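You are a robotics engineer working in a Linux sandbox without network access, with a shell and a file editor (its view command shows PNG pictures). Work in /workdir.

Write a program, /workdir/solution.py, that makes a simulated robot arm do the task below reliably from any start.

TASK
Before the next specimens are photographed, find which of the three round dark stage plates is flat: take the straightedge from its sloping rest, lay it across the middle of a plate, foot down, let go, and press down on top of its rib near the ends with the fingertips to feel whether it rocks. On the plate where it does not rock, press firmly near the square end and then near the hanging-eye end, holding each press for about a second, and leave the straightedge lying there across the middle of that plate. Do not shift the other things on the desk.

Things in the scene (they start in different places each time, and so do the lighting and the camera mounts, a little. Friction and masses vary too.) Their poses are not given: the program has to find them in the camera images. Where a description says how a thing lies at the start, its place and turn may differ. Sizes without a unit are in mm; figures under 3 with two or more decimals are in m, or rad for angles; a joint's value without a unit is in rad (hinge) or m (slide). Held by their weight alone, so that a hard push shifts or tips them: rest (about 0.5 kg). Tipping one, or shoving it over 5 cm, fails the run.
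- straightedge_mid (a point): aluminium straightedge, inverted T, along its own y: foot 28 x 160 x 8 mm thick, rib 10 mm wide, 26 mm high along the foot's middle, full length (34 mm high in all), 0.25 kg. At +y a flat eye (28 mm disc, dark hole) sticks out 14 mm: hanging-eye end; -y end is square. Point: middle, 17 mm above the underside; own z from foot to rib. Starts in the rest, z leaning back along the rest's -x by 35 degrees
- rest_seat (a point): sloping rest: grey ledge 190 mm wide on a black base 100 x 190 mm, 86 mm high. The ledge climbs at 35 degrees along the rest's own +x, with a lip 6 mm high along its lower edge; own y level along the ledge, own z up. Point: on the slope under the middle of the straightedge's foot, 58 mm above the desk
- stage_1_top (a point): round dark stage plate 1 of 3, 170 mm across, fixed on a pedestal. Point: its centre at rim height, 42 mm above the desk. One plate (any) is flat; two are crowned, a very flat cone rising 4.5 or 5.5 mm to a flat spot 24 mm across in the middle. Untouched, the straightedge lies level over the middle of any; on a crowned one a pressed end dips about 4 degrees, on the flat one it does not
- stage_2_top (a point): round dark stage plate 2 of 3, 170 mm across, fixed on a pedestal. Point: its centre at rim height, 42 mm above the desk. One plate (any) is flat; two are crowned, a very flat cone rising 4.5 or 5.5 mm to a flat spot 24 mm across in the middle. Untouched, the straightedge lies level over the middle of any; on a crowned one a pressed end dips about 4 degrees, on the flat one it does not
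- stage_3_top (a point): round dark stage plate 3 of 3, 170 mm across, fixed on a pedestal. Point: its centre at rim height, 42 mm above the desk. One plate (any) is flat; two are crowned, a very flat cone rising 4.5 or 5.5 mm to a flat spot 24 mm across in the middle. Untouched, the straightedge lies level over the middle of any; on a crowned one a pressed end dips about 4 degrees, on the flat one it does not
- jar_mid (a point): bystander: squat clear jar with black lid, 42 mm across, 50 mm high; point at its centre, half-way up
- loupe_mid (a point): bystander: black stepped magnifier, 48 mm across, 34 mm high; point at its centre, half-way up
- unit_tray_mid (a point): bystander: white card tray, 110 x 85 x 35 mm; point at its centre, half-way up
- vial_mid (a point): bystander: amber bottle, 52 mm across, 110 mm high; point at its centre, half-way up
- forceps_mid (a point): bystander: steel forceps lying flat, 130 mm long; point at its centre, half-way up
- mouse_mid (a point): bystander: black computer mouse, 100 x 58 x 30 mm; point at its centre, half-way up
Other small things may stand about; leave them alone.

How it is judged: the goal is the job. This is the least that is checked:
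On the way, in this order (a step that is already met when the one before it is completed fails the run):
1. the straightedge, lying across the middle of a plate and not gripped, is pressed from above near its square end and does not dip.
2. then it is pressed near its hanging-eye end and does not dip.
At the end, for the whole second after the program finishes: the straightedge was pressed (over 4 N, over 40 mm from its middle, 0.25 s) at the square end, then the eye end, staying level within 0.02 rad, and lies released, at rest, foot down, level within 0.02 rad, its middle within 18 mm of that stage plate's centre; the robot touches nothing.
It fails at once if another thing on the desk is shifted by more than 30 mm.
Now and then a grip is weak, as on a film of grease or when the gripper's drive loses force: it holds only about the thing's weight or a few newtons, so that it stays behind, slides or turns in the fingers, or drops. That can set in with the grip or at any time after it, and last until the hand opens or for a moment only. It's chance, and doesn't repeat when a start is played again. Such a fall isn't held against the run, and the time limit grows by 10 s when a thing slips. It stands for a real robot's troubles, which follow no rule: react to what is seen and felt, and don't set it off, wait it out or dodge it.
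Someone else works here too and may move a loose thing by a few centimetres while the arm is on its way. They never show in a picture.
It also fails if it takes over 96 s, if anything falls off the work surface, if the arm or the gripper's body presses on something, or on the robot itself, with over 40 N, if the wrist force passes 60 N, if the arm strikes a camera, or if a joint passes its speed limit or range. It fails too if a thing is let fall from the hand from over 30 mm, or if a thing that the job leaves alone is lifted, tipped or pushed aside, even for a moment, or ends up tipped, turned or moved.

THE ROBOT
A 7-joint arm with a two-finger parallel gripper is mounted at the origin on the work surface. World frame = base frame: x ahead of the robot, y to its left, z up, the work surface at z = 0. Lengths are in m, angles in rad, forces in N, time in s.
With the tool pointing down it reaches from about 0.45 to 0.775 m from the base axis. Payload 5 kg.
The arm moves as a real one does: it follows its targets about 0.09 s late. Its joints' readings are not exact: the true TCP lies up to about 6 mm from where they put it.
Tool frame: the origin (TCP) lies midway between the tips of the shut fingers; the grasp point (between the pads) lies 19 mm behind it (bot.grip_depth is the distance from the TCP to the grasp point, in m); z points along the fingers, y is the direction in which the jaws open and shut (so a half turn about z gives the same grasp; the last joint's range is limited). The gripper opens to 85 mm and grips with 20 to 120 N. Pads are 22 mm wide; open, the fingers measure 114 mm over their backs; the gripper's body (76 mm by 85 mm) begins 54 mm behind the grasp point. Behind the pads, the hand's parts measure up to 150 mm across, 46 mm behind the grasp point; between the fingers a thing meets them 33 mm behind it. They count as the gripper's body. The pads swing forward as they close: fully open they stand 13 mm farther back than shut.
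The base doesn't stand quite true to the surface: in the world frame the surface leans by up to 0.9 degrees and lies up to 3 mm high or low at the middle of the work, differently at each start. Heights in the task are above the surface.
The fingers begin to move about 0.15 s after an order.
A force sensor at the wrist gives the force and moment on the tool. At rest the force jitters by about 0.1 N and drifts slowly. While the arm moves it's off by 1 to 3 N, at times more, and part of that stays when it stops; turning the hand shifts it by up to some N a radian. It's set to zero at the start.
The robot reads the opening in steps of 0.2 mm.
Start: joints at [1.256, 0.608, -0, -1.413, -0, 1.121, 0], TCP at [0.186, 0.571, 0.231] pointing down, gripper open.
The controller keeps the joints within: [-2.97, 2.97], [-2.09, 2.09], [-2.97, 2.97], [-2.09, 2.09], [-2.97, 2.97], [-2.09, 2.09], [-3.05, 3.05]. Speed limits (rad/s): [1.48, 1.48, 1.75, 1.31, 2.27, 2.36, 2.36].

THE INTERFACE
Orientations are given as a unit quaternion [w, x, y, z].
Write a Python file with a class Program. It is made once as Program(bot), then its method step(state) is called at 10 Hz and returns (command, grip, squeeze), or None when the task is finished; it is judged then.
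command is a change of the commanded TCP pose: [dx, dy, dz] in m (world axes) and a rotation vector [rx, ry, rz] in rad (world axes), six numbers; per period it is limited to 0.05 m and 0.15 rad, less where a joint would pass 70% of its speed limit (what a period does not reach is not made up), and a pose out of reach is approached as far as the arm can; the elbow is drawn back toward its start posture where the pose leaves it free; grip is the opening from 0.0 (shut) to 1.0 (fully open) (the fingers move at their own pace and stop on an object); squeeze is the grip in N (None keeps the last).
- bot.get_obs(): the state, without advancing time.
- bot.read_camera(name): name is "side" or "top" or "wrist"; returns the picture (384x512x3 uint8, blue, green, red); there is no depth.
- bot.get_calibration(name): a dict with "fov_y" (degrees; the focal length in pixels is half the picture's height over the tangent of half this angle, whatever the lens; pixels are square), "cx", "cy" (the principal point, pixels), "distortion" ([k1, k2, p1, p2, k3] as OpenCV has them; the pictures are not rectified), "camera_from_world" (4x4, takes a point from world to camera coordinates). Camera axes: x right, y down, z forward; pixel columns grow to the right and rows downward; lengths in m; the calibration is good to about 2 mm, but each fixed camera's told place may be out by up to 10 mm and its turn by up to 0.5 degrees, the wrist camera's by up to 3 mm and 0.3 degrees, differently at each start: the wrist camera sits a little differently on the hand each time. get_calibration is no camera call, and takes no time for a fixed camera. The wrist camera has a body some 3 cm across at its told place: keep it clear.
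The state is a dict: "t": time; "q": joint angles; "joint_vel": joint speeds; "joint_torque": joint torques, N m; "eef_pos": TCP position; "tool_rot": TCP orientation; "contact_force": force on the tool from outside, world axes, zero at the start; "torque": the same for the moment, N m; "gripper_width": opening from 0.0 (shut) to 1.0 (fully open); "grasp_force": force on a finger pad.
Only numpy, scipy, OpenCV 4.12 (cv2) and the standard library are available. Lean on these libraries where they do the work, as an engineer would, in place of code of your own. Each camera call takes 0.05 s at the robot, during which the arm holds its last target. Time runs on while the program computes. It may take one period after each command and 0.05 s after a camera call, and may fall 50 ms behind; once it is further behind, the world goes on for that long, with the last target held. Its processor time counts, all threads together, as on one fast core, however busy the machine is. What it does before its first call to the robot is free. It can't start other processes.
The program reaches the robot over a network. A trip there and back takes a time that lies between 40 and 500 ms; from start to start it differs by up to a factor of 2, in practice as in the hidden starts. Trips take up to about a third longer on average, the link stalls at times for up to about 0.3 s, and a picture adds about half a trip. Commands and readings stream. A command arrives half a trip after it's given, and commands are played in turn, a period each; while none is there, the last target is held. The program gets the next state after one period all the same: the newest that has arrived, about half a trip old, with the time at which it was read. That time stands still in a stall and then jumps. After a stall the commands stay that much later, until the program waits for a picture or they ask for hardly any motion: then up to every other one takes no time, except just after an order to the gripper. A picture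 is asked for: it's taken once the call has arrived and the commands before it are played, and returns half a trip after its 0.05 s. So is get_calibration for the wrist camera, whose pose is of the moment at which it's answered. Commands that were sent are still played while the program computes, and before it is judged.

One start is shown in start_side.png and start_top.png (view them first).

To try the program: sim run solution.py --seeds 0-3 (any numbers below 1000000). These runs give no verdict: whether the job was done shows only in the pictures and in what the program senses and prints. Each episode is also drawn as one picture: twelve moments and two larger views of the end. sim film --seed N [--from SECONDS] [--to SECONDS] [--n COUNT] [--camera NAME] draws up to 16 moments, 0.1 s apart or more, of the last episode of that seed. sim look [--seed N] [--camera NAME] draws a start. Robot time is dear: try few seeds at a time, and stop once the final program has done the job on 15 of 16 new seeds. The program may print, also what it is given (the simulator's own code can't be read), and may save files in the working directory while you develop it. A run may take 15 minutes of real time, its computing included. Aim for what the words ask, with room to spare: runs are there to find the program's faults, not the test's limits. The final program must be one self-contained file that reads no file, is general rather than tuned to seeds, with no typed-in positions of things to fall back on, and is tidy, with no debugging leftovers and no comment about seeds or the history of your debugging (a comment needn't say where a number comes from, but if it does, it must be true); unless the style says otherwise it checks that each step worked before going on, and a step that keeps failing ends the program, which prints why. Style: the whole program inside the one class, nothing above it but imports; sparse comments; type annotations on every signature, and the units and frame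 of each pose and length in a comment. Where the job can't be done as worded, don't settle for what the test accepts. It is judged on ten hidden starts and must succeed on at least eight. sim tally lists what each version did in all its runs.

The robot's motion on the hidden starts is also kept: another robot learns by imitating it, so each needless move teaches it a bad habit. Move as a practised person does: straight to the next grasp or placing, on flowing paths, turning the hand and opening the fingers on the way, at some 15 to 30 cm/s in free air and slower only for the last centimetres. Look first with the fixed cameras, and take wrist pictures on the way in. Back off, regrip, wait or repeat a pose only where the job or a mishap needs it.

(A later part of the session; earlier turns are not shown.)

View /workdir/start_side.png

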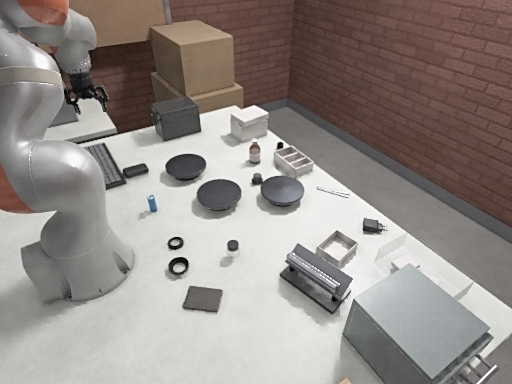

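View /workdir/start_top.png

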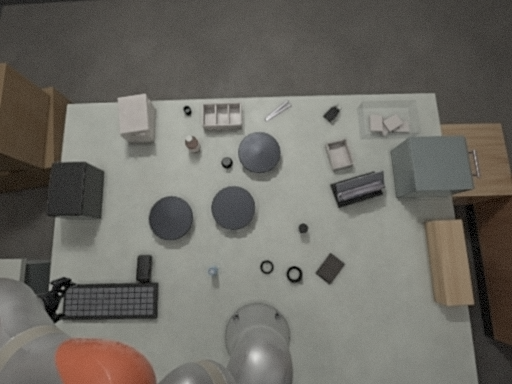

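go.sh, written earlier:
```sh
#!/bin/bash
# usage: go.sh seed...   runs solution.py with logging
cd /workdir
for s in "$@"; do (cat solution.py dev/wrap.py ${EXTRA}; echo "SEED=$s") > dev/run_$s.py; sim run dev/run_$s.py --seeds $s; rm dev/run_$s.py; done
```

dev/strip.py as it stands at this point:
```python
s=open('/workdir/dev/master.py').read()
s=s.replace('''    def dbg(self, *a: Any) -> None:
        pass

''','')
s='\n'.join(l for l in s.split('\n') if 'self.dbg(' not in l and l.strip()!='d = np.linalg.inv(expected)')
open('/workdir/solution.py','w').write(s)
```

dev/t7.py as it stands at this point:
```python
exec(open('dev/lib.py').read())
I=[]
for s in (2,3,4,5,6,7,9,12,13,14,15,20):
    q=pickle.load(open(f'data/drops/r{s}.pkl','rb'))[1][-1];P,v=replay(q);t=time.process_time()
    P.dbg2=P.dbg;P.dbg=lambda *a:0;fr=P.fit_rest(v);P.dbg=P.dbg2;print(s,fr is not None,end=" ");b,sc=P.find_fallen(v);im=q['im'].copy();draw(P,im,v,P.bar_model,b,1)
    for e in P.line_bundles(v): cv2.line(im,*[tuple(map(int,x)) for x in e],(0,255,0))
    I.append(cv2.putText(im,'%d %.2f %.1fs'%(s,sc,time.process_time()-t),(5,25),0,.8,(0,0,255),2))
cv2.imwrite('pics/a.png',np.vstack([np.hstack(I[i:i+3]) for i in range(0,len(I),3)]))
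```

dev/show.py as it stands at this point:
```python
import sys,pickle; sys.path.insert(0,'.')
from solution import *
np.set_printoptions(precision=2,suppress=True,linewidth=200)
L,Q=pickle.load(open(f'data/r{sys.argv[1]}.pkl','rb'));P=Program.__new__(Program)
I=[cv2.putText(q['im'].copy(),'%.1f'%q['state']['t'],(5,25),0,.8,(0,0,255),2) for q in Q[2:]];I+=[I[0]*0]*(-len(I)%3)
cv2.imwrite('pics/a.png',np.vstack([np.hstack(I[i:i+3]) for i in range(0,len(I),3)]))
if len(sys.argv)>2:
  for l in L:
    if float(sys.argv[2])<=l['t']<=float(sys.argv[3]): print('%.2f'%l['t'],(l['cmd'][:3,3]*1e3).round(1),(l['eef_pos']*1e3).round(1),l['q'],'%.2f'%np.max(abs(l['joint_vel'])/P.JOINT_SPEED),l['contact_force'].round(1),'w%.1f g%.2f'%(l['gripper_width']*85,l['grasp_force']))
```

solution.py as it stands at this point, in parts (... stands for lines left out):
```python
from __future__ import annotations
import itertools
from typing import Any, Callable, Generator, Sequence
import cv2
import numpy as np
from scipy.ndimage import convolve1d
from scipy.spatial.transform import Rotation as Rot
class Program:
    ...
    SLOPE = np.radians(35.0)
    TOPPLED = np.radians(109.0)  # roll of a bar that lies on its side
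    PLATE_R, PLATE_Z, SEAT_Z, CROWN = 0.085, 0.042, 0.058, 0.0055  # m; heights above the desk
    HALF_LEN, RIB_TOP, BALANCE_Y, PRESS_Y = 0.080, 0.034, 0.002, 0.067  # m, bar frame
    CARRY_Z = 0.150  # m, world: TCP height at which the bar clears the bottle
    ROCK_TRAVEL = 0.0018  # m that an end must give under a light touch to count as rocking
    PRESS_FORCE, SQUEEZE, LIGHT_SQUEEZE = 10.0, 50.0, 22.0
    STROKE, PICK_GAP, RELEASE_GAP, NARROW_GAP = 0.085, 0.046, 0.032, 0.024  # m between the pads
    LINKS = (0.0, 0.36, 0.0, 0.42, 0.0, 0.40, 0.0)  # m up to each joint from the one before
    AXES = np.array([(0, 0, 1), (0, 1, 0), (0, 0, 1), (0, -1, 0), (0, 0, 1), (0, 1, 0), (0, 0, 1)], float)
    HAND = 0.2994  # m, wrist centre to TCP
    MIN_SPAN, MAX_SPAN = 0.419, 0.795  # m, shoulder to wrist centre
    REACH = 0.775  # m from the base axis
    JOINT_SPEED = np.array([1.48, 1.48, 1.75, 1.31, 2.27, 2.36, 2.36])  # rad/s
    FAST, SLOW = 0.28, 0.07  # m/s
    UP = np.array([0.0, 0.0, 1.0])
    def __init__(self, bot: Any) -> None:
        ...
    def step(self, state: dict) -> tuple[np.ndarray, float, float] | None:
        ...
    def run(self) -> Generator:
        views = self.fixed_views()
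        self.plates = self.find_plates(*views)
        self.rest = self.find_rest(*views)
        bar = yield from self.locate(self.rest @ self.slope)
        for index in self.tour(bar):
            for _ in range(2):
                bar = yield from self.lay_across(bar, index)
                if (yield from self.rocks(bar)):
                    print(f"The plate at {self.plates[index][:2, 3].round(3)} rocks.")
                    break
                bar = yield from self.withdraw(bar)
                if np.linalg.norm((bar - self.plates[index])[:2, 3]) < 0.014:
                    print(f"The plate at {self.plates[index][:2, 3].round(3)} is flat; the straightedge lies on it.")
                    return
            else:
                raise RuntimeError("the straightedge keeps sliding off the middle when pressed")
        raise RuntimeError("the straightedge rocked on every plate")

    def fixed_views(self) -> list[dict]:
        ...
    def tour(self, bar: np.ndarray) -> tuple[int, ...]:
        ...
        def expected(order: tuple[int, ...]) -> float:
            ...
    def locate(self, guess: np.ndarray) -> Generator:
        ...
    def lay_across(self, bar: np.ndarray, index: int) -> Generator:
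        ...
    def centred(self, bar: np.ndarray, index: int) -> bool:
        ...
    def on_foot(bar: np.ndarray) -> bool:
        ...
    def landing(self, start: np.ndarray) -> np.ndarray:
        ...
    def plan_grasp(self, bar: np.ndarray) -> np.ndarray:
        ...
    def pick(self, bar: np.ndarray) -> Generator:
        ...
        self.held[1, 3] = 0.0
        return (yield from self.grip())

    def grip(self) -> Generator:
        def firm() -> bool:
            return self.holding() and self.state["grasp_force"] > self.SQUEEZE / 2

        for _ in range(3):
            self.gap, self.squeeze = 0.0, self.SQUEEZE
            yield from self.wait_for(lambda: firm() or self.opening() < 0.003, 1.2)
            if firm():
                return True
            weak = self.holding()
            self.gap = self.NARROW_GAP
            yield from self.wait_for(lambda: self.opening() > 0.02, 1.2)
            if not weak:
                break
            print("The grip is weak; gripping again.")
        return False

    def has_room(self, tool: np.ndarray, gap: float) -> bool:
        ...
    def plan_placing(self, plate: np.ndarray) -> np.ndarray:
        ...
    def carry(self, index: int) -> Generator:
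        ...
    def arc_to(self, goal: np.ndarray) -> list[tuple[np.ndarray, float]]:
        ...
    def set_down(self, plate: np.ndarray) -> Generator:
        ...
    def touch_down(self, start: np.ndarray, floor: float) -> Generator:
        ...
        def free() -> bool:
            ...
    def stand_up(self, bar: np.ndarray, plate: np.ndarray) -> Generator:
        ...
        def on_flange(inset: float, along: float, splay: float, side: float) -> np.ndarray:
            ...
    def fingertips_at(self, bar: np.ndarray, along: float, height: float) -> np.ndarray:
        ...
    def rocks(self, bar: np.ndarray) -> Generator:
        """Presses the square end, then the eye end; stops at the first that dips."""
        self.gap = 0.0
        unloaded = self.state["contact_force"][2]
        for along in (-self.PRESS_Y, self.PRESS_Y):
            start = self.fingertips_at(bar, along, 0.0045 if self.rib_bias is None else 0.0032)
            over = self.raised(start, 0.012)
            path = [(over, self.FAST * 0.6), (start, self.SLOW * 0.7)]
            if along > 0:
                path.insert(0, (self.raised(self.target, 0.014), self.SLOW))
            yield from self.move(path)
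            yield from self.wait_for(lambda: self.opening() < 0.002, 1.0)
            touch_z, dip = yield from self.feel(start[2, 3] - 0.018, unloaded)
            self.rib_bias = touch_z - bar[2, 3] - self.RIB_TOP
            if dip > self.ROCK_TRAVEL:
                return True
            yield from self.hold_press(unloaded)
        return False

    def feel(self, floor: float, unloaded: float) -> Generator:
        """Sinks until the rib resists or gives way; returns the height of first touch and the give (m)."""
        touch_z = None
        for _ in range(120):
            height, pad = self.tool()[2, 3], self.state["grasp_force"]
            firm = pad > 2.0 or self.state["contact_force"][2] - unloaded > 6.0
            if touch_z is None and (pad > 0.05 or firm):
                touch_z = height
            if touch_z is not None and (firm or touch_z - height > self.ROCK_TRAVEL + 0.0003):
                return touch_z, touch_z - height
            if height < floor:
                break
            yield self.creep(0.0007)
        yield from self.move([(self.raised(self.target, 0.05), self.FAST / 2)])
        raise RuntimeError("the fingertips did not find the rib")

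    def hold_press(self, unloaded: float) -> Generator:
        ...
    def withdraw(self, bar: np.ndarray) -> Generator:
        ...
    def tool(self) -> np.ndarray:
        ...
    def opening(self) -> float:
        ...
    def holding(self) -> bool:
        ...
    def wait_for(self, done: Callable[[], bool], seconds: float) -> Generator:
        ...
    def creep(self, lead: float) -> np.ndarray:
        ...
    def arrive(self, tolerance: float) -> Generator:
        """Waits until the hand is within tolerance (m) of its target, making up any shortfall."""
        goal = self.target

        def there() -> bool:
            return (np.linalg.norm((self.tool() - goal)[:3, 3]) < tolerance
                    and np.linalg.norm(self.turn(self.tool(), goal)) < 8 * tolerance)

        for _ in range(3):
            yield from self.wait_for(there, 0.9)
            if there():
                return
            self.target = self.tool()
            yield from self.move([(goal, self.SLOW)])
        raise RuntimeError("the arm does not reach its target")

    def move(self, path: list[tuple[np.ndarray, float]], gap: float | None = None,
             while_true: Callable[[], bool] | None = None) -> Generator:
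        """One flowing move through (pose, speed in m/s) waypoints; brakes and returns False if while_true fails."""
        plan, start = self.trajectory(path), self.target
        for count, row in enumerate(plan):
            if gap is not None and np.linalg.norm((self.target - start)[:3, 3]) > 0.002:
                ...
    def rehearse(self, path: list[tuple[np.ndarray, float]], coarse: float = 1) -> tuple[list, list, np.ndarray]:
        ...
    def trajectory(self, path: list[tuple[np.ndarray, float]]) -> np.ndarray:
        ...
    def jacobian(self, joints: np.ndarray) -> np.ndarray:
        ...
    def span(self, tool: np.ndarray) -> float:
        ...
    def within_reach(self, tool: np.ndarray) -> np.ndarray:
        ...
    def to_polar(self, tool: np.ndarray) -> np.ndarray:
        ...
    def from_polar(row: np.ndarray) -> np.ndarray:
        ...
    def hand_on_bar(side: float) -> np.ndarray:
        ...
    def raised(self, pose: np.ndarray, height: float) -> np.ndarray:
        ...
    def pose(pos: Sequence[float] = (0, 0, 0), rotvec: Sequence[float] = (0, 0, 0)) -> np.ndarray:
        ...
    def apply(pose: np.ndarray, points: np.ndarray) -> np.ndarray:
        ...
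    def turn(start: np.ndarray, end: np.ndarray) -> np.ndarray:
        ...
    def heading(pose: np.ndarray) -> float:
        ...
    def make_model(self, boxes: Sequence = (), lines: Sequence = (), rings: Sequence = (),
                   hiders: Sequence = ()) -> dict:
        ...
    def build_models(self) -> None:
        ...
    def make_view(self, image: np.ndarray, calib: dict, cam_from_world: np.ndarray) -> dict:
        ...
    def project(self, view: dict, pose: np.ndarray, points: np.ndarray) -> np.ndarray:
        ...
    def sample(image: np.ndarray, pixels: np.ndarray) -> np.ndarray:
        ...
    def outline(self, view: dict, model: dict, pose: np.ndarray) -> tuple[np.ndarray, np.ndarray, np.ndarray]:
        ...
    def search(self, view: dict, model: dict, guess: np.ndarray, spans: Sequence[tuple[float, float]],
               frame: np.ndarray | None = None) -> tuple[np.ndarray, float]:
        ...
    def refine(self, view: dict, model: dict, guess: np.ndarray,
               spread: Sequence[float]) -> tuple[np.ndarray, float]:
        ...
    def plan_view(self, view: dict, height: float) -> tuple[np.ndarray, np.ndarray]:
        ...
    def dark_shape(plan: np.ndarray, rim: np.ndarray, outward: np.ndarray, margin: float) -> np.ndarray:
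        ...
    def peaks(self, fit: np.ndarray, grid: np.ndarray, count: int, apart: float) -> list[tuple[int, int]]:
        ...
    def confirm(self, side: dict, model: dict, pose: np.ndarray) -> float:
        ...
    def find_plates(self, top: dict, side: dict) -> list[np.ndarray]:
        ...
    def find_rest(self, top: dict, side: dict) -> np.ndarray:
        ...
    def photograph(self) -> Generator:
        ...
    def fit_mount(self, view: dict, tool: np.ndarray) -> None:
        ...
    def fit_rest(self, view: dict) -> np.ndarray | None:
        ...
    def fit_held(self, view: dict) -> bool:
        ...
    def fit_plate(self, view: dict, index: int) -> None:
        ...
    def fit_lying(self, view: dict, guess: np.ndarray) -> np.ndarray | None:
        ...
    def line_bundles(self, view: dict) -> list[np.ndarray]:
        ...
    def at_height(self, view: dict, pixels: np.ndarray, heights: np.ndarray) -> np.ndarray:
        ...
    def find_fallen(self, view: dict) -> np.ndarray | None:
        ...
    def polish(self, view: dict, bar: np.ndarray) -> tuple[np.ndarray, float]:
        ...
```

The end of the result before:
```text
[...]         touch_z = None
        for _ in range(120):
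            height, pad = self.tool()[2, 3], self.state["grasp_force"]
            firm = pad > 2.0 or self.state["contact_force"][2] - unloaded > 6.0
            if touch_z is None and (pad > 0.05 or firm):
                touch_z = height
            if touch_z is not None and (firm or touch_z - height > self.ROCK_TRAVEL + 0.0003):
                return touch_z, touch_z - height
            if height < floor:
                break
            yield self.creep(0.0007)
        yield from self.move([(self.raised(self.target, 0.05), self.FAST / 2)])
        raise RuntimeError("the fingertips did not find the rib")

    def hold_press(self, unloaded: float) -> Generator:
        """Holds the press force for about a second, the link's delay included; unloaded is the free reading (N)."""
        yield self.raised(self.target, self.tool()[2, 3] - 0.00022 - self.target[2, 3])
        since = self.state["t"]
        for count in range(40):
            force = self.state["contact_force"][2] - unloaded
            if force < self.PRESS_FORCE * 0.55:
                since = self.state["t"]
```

```bash
cd /workdir; python3 - <<'E'
s=open('dev/master.py').read()
def rep(a,b,n=1):
    global s
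    assert s.count(a)==n,a
    s=s.replace(a,b)
rep('''            for _ in range(2):
                bar = yield from self.lay_across(bar, index)
                if (yield from self.rocks(bar)):
''','''            for _ in range(3):
                bar = yield from self.lay_across(bar, index)
                rocks = yield from self.rocks(bar)
                if rocks is None:
                    print("The fingertips missed the rib.")
                    bar = yield from self.locate(bar)
                    continue
                if rocks:
''')
rep("the straightedge keeps sliding off the middle when pressed","the straightedge does not stay in place to be pressed")
rep('"""Presses the square end, then the eye end; stops at the first that dips."""','"""Presses the square end, then the eye end; True at the first that dips, None if the rib is missed."""')
rep('''            touch_z, dip = yield from self.feel(start[2, 3] - 0.018, unloaded)
''','''            touch_z, dip = yield from self.feel(start[2, 3] - 0.018, unloaded)
            if touch_z is None:
                return None
''')
rep('''        yield from self.move([(self.raised(self.target, 0.05), self.FAST / 2)])
        raise RuntimeError("the fingertips did not find the rib")
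''','''        return None, 0.0
''')
open('dev/master.py','w').write(s)
E
python3 dev/strip.py; export EXTRA=dev/drop.py; (dev/go.sh 2 > /tmp/a.txt & dev/go.sh 5 > /tmp/b.txt & dev/go.sh 13 > /tmp/c.txt; wait); cat /tmp/[abc].txt | grep -v -e plates -e '1 run' -e printed -e lying| sed 's/array//g; s/np.float64//g' | uniq
```

```text
seed 2: ran (80.28 s, 4.78 s of it while the program computed)
  peaks (forces smoothed over 0.04 s; joint_speed as a share of its limit): {'wrist_N': 24.76, 'joint_speed': 0.55}
      0.0 rest [0.59 0.39 0.33 0.2  0.31] [0.43 0.39 0.06] -0.299
      2.3 mount 0.843 [-1.31  1.02  0.41]
      2.3 fit_rest 0.825 [-6.22 -6.72  5.29] -0.017
      2.3   bar 0.696 [ 0.04 -4.4   0.32]
      2.3   bar 0.626 [ 0.04 -4.4   0.32]
      2.3   bar 0.589 [-0.11 -4.47  0.1 ]
      2.3   bar 0.502 [-0.16 14.19 -0.04]
    The straightedge slipped out of the fingers.
      7.7 fallen ((0.52), ([603., 128.,  17.]), ([ 0.01, -0.34])) (0.42, ([463.,  81.,  61.]), ([-0.06, -0.32])) ((0.42), ([610., 128.,   5.]), ([-0.02,  1.  ])) ((0.4), ([627., 126.,  23.]), ([ 0.17, -0.34]))
     10.1 fallen (0.49, ([602., 130.,  18.]), ([-0.  , -0.31])) (0.49, ([602., 130.,  18.]), ([ 0.  , -0.32])) (0.35, ([648., 125.,  23.]), ([-0.02, -0.32])) (0.35, ([611., 129.,   6.]), ([-0.02,  1.  ]))
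    The straightedge lies on its side; standing it up.
     15.7 pinch [ 2.84 -0.29  1.81]
     23.2 edge [0.01 0.02 8.22]
     26.7 fallen (0.77, ([468.,  64.,  51.]), ([0.01, 1.  ])) (0.67, ([469.,  63.,  51.]), ([-0.01,  1.  ])) (0.47, ([458.,  49.,  60.]), ([-0.01, -0.33])) (0.45, ([472.,  70.,  64.]), ([-0.02, -0.38]))
     29.8 held 0.764 [-0.22  0.16  1.44] 0.763 [-0.18  0.31  0.15] -0.003
     29.8 plate 0.898 [-7.34 -2.33  2.22]
     33.4 touch 7.082
     38.8 feel -0.067 4.917 2.229
    The plate at [0.46 0.06] rocks.
     43.1 held 0.777 [-0.11  1.67  0.2 ] 0.775 [-0.29  1.48  1.68] 0.005
     43.1 plate 0.905 [-7.36 -1.18  2.08]
     45.0 touch 6.847
     49.6 feel -0.067 3.236 2.183
    The plate at [ 0.66 -0.1 ] rocks.
    The straightedge slipped out of the fingers.
     53.2 fallen (0.68, ([ 657., -107.,   50.]), ([0.01, 1.  ])) (0.61, ([ 665., -116.,   52.]), ([0.01, 1.  ])) (0.53, ([ 644., -120.,   60.]), ([ 0.02, -0.35])) ((0.48), ([781., -98.,  22.]), ([-0.  , -0.31]))
    The straightedge slipped out of the fingers.
     56.9 fallen (0.72, ([ 656., -107.,   50.]), ([-0.,  1.])) (0.63, ([ 662., -114.,   49.]), ([0.01, 1.  ])) (0.51, ([ 649., -115.,   60.]), ([-0.01, -0.34])) (0.49, ([ 662., -103.,   62.]), ([-0.04, -0.38]))
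     61.3 held 0.665 [-0.34  0.43  2.32] 0.683 [-0.16  0.69  0.41] 0.023
     61.3 plate 0.868 [-6.18 -1.11 -2.06]
     66.8 touch 1.372
     72.6 feel -0.067 8.438 0.142
     76.6 feel 0.067 3.457 0.0
    The plate at [ 0.45 -0.33] is flat; the straightedge lies on it.
seed 2 drawn, picture: /workdir/pics/film_71_2.png
seed 5: ran (46.57 s, 1.99 s of it while the program computed)
  peaks (forces smoothed over 0.04 s; joint_speed as a share of its limit): {'wrist_N': 15.39, 'joint_speed': 0.54}
      0.0 rest [0.63 0.3  0.35 0.34 0.36 0.3 ] [0.65 0.23 0.06] -0.396
      3.2 mount 0.835 [2.93 1.28 1.71]
      3.2 fit_rest 0.716 [-1.53 -0.29  4.76] 0.007
      3.2   bar 0.684 [0.55 4.44 0.32]
      3.2   bar 0.614 [0.55 4.44 0.32]
      3.2   bar 0.605 [0.72 3.82 0.21]
      3.2   bar 0.535 [0.72 3.82 0.21]
    The straightedge slipped out of the fingers.
      7.9 fit_rest 0.531 [19.54 -6.47 -3.62] -0.04
      7.9   bar 0.0 [ 0. -0.  0.]
      7.9   bar -0.07 [ 0. -0.  0.]
      7.9   bar 0.0 [ 0. -0.  0.]
      7.9   bar -0.07 [ 0. -0.  0.]
      7.9 fallen (0.7, ([562.,  74.,  65.]), ([ 0.02, -0.32])) (0.68, ([562.,  73.,  65.]), ([-0.04, -0.32])) (0.55, ([567.,  83.,  51.]), ([0.01, 1.  ])) (0.51, ([568.,  84.,  51.]), ([-0.01,  1.  ]))
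    The straightedge lies on its side; standing it up.
     13.8 pinch [-2.63  1.23 -1.15]
     20.9 edge [-0.   -0.03  4.54]
     24.5 fit_rest 0.466 [  4.48 -61.4   -7.13] -0.191
     24.5 fallen (0.75, ([560.,  21.,  45.]), ([0., 1.])) (0.66, ([560.,  21.,  47.]), ([-0.,  1.])) (0.59, ([564.,  22.,  55.]), ([-0.01, -0.34])) (0.48, ([571.,   7.,  56.]), ([ 0.01, -0.34]))
     27.7 held 0.747 [-0.28  0.01  1.86] 0.748 [-0.28  0.02  1.69] 0.016
     27.7 plate 0.887 [-1.11  0.54  2.23]
     33.3 touch 0.961
     39.5 feel -0.067 9.93 0.0
     42.9 feel 0.067 1.564 0.099
    The plate at [0.56 0.02] is flat; the straightedge lies on it.
seed 5 drawn, picture: /workdir/pics/film_72_5.png
seed 13: ran (8.38 s, 2.83 s of it while the program computed)
  peaks (forces smoothed over 0.04 s; joint_speed as a share of its limit): {'wrist_N': 2.52, 'joint_speed': 0.41}
      0.0 rest [0.68 0.34 0.36 0.51 0.29 0.45 0.4 ] [ 0.44 -0.2   0.06] -0.316
      4.6 mount 0.83 [ 0.86  2.13 -1.25]
      4.6 fit_rest 0.386 [-4.22 15.66  3.36] -0.007
      4.6 fallen (0.48, ([ 452., -199.,   32.]), ([ 0.16, -0.33])) (0.46, ([ 433., -192.,   17.]), ([0.17, 0.98])) (0.45, ([ 450., -198.,   37.]), ([ 0.26, -0.32])) (0.44, ([ 463., -170.,   22.]), ([-0.02, -0.31]))
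    The straightedge lies on its side; standing it up.
    Stopped: the straightedge lies on its side where the hand does not fit
seed 13 drawn, picture: /workdir/pics/film_73_13.png
```

```bash
cd /workdir; python3 dev/show.py 2 51 56.5 | cut -c1-52,95- | awk 'NR<14||NR>26'; cat > dev/t10.py <<'E'
exec(open('dev/lib.py').read().replace("sys.path.insert(0,'.')","sys.path.insert(0,'dev')").replace('from solution','from master'))
q=pics(13)[0];P,v=replay(q);P.fit_mount(v,P.tool())
im=cv2.resize(q['im'],None,fx=2,fy=2,interpolation=2);draw(P,im,v,P.rest_model,P.rest,2,(0,255,0))
r,s=P.search(v,P.rest_model,P.rest,[(0.06, 0.003), (0.06, 0.006), (0, 0), (0, 0), (0, 0), (0.21, 0.03)]);print(s,(r-P.rest)[:3,3]*1e3);draw(P,im,v,P.rest_model,r,2)
r,s=P.search(v,P.rest_model,P.rest,[(0.03, 0.001), (0.03, 0.003), (0.006, 0.003), (0, 0), (0, 0), (0.03, 0.01)]);print(s,(r-P.rest)[:3,3]*1e3,P.heading(r)-P.heading(P.rest));draw(P,im,v,P.rest_model,r,2,(255,0,0))
cv2.imwrite('pics/a.png',im)
E
python3 dev/t10.py
```

View /workdir/pics/a.png

```text
51.00 [ 657.8 -107.9   65.5] [ 657.8 -107.9   72.5] ] 0.06 [-0.3  0.1  0.1] w45.9 g0.00
51.10 [ 657.8 -107.9   65.4] [ 657.8 -107.9   68. ] ] 0.04 [-0.  -0.2 -0.6] w45.9 g0.00
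51.20 [ 657.8 -107.9   65.4] [ 657.8 -107.8   66. ] ] 0.01 [-0.6 -0.1 -0.8] w45.9 g0.00
51.30 [ 657.8 -107.9   65.4] [ 657.8 -107.9   65.5] ] 0.00 [-0.4  0.  -0.3] w45.9 g0.00
51.40 [ 657.8 -107.9   65.4] [ 657.8 -107.9   65.4] ] 0.00 [-0.4 -0.  -0.4] w45.9 g0.00
51.50 [ 657.8 -107.9   65.4] [ 657.8 -107.9   65.4] ] 0.00 [-0.4 -0.1 -0.2] w35.3 g0.00
51.60 [ 657.8 -107.9   65.4] [ 657.8 -107.9   65.4] ] 0.00 [-0.4  0.1 -0.4] w20.4 g0.00
51.70 [ 657.8 -107.9   66.1] [ 658.  -107.9   65.6] ] 0.00 [-0.   0.   2.8] w8.8 g51.71
51.80 [ 657.8 -107.9   70.5] [ 658.  -107.9   65.6] ] 0.00 [-0.3  0.1  2.5] w8.8 g51.70
51.90 [ 657.8 -107.9   82.6] [ 657.8 -107.8   65.8] ] 0.01 [-0.2  0.4 -3.4] w9.2 g39.88
52.00 [ 657.8 -107.9  103.3] [ 657.7 -107.8   68.7] ] 0.05 [-0.2  0.4 -2.9] w9.6 g14.31
52.10 [ 656.6 -110.3  126.8] [ 657.6 -107.8   77.5] ] 0.12 [ 0.5 -0.5 -2.8] w9.6 g10.39
52.20 [ 652.7 -117.3  138.4] [ 657.7 -107.9   94.4] ] 0.19 [ 0.4  0.8 -0.2] w1.8 g0.00
54.15 [ 657.6 -108.6   97.3] [ 655.1 -105.4  129.2] ] 0.15 [-1.2 -0.2  0.7] w75.1 g0.00
54.25 [ 657.8 -108.8   89.4] [ 656.4 -107.1  114.4] ] 0.14 [-0.3 -0.6 -1.1] w61.2 g0.00
54.35 [ 657.9 -108.9   82.4] [ 657.3 -108.3  102.1] ] 0.11 [-0.4 -0.8 -1.1] w46.9 g0.00
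54.45 [ 658.  -108.9   75.7] [ 657.7 -108.7   92.9] ] 0.08 [-0.3 -0.1 -0.9] w45.9 g0.00
54.55 [ 658.  -108.9   70.6] [ 657.8 -108.9   85.5] ] 0.07 [-1.  -0.1 -0.1] w45.9 g0.00
54.65 [ 658.  -108.9   68.2] [ 657.9 -108.9   78.6] ] 0.06 [-0.1  0.7 -0.1] w45.9 g0.00
54.75 [ 658.  -108.9   67.7] [ 657.9 -108.9   72.8] ] 0.05 [-0.6 -0.  -0.6] w45.9 g0.00
54.85 [ 658.  -108.9   67.7] [ 657.9 -108.9   69.3] ] 0.02 [-0.3  0.  -0.3] w45.9 g0.00
54.95 [ 658.  -108.9   67.7] [ 658.  -108.9   68. ] ] 0.00 [-0.5 -0.1 -0.2] w45.9 g0.00
55.05 [ 658.  -108.9   67.7] [ 658.  -108.9   67.7] ] 0.00 [-0.6 -0.1  0.1] w45.9 g0.00
55.15 [ 658.  -108.9   67.7] [ 658.  -108.9   67.7] ] 0.00 [-0.5 -0.4  0.1] w35.3 g0.00
55.25 [ 658.  -108.9   67.7] [ 658.  -108.9   67.7] ] 0.00 [-0.4 -0.1  0. ] w20.4 g0.00
55.35 [ 658.  -108.9   68.4] [ 658.1 -108.9   67.9] ] 0.00 [-0.6 -0.5  3.1] w8.6 g51.63
55.45 [ 658.  -108.9   72.9] [ 658.1 -108.9   67.9] ] 0.00 [-0.2 -0.5  2.8] w8.6 g51.59
55.55 [ 658.  -108.9   84.9] [ 658.  -108.9   68.1] ] 0.01 [-0.1 -0.3 -3.3] w9.0 g43.53
55.65 [ 658.  -109.   105.5] [ 657.9 -108.9   71. ] ] 0.05 [-0.2 -0.  -3.8] w9.4 g20.30
55.75 [ 656.5 -111.8  128.6] [ 657.8 -108.9   79.8] ] 0.12 [-0.3 -0.5 -3.2] w9.4 g14.03
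55.85 [ 652.3 -119.3  139.5] [ 657.8 -109.    96.7] ] 0.19 [-0.4  0.9 -0.1] w0.6 g0.00
55.95 [ 649.9 -123.6  145.8] [ 657.1 -110.6  118.5] ] 0.21 [-0.6  1.6  2.6] w0.0 g0.00
56.05 [ 648.9 -125.2  148.1] [ 654.3 -116.1  134.5] ] 0.14 [-1.2 -0.5  0.7] w0.0 g0.00
56.15 [ 649.1 -124.   148.7] [ 651.1 -121.7  143. ] ] 0.08 [-0.4 -0.2  0.9] w0.0 g0.00
56.25 [ 650.1 -118.   151.3] [ 649.5 -124.5  147.1] ] 0.03 [-0.4 -0.5 -0.2] w0.0 g0.00
56.35 [ 651.3 -109.3  155. ] [ 649.1 -124.4  148.4] ] 0.01 [-0.3 -1.1 -1. ] w0.0 g0.00
56.45 [ 652.1 -103.9  157.3] [ 649.6 -120.6  150.2] ] 0.05 [-0.3  0.  -0.8] w0.0 g0.00
mount 0.0 [-0.  0.  0.]
0.3792027197831699 [-4.83 14.2  -0.  ]
Traceback (most recent call last):
  File "/workdir/dev/t10.py", line 5, in <module>
    r,s=P.search(v,P.rest_model,P.rest,[(0.03, 0.001), (0.03, 0.003), (0.006, 0.003), (0, 0), (0, 0), (0.03, 0.01)]);print(s,(r-P.rest)[:3,3]*1e3,P.heading(r)-P.heading(P.rest));draw(P,im,v,P.rest_model,r,2,(255,0,0))
        ~~~~~~~~^^^^^^^^^^^^^^^^^^^^^^^^^^^^^^^^^^^^^^^^^^^^^^^^^^^^^^^^^^^^^^^^^^^^^^^^^^^^^^^^^^^^^^^^^^^^^^^^^^^^
  File "/workdir/dev/master.py", line 678, in search
    grad = self.sample(view["grad"], self.project(view, poses, points))
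  File "/workdir/dev/master.py", line 628, in sample
    return cv2.remap(image, pixels.astype(np.float32), None, cv2.INTER_LINEAR)
           ~~~~~~~~~^^^^^^^^^^^^^^^^^^^^^^^^^^^^^^^^^^^^^^^^^^^^^^^^^^^^^^^^^^
cv2.error: OpenCV(4.12.0) /io/opencv/modules/imgproc/src/imgwarp.cpp:1713: error: (-215:Assertion failed) dst.cols < SHRT_MAX && dst.rows < SHRT_MAX && src.cols < SHRT_MAX && src.rows < SHRT_MAX in function 'remap'
```

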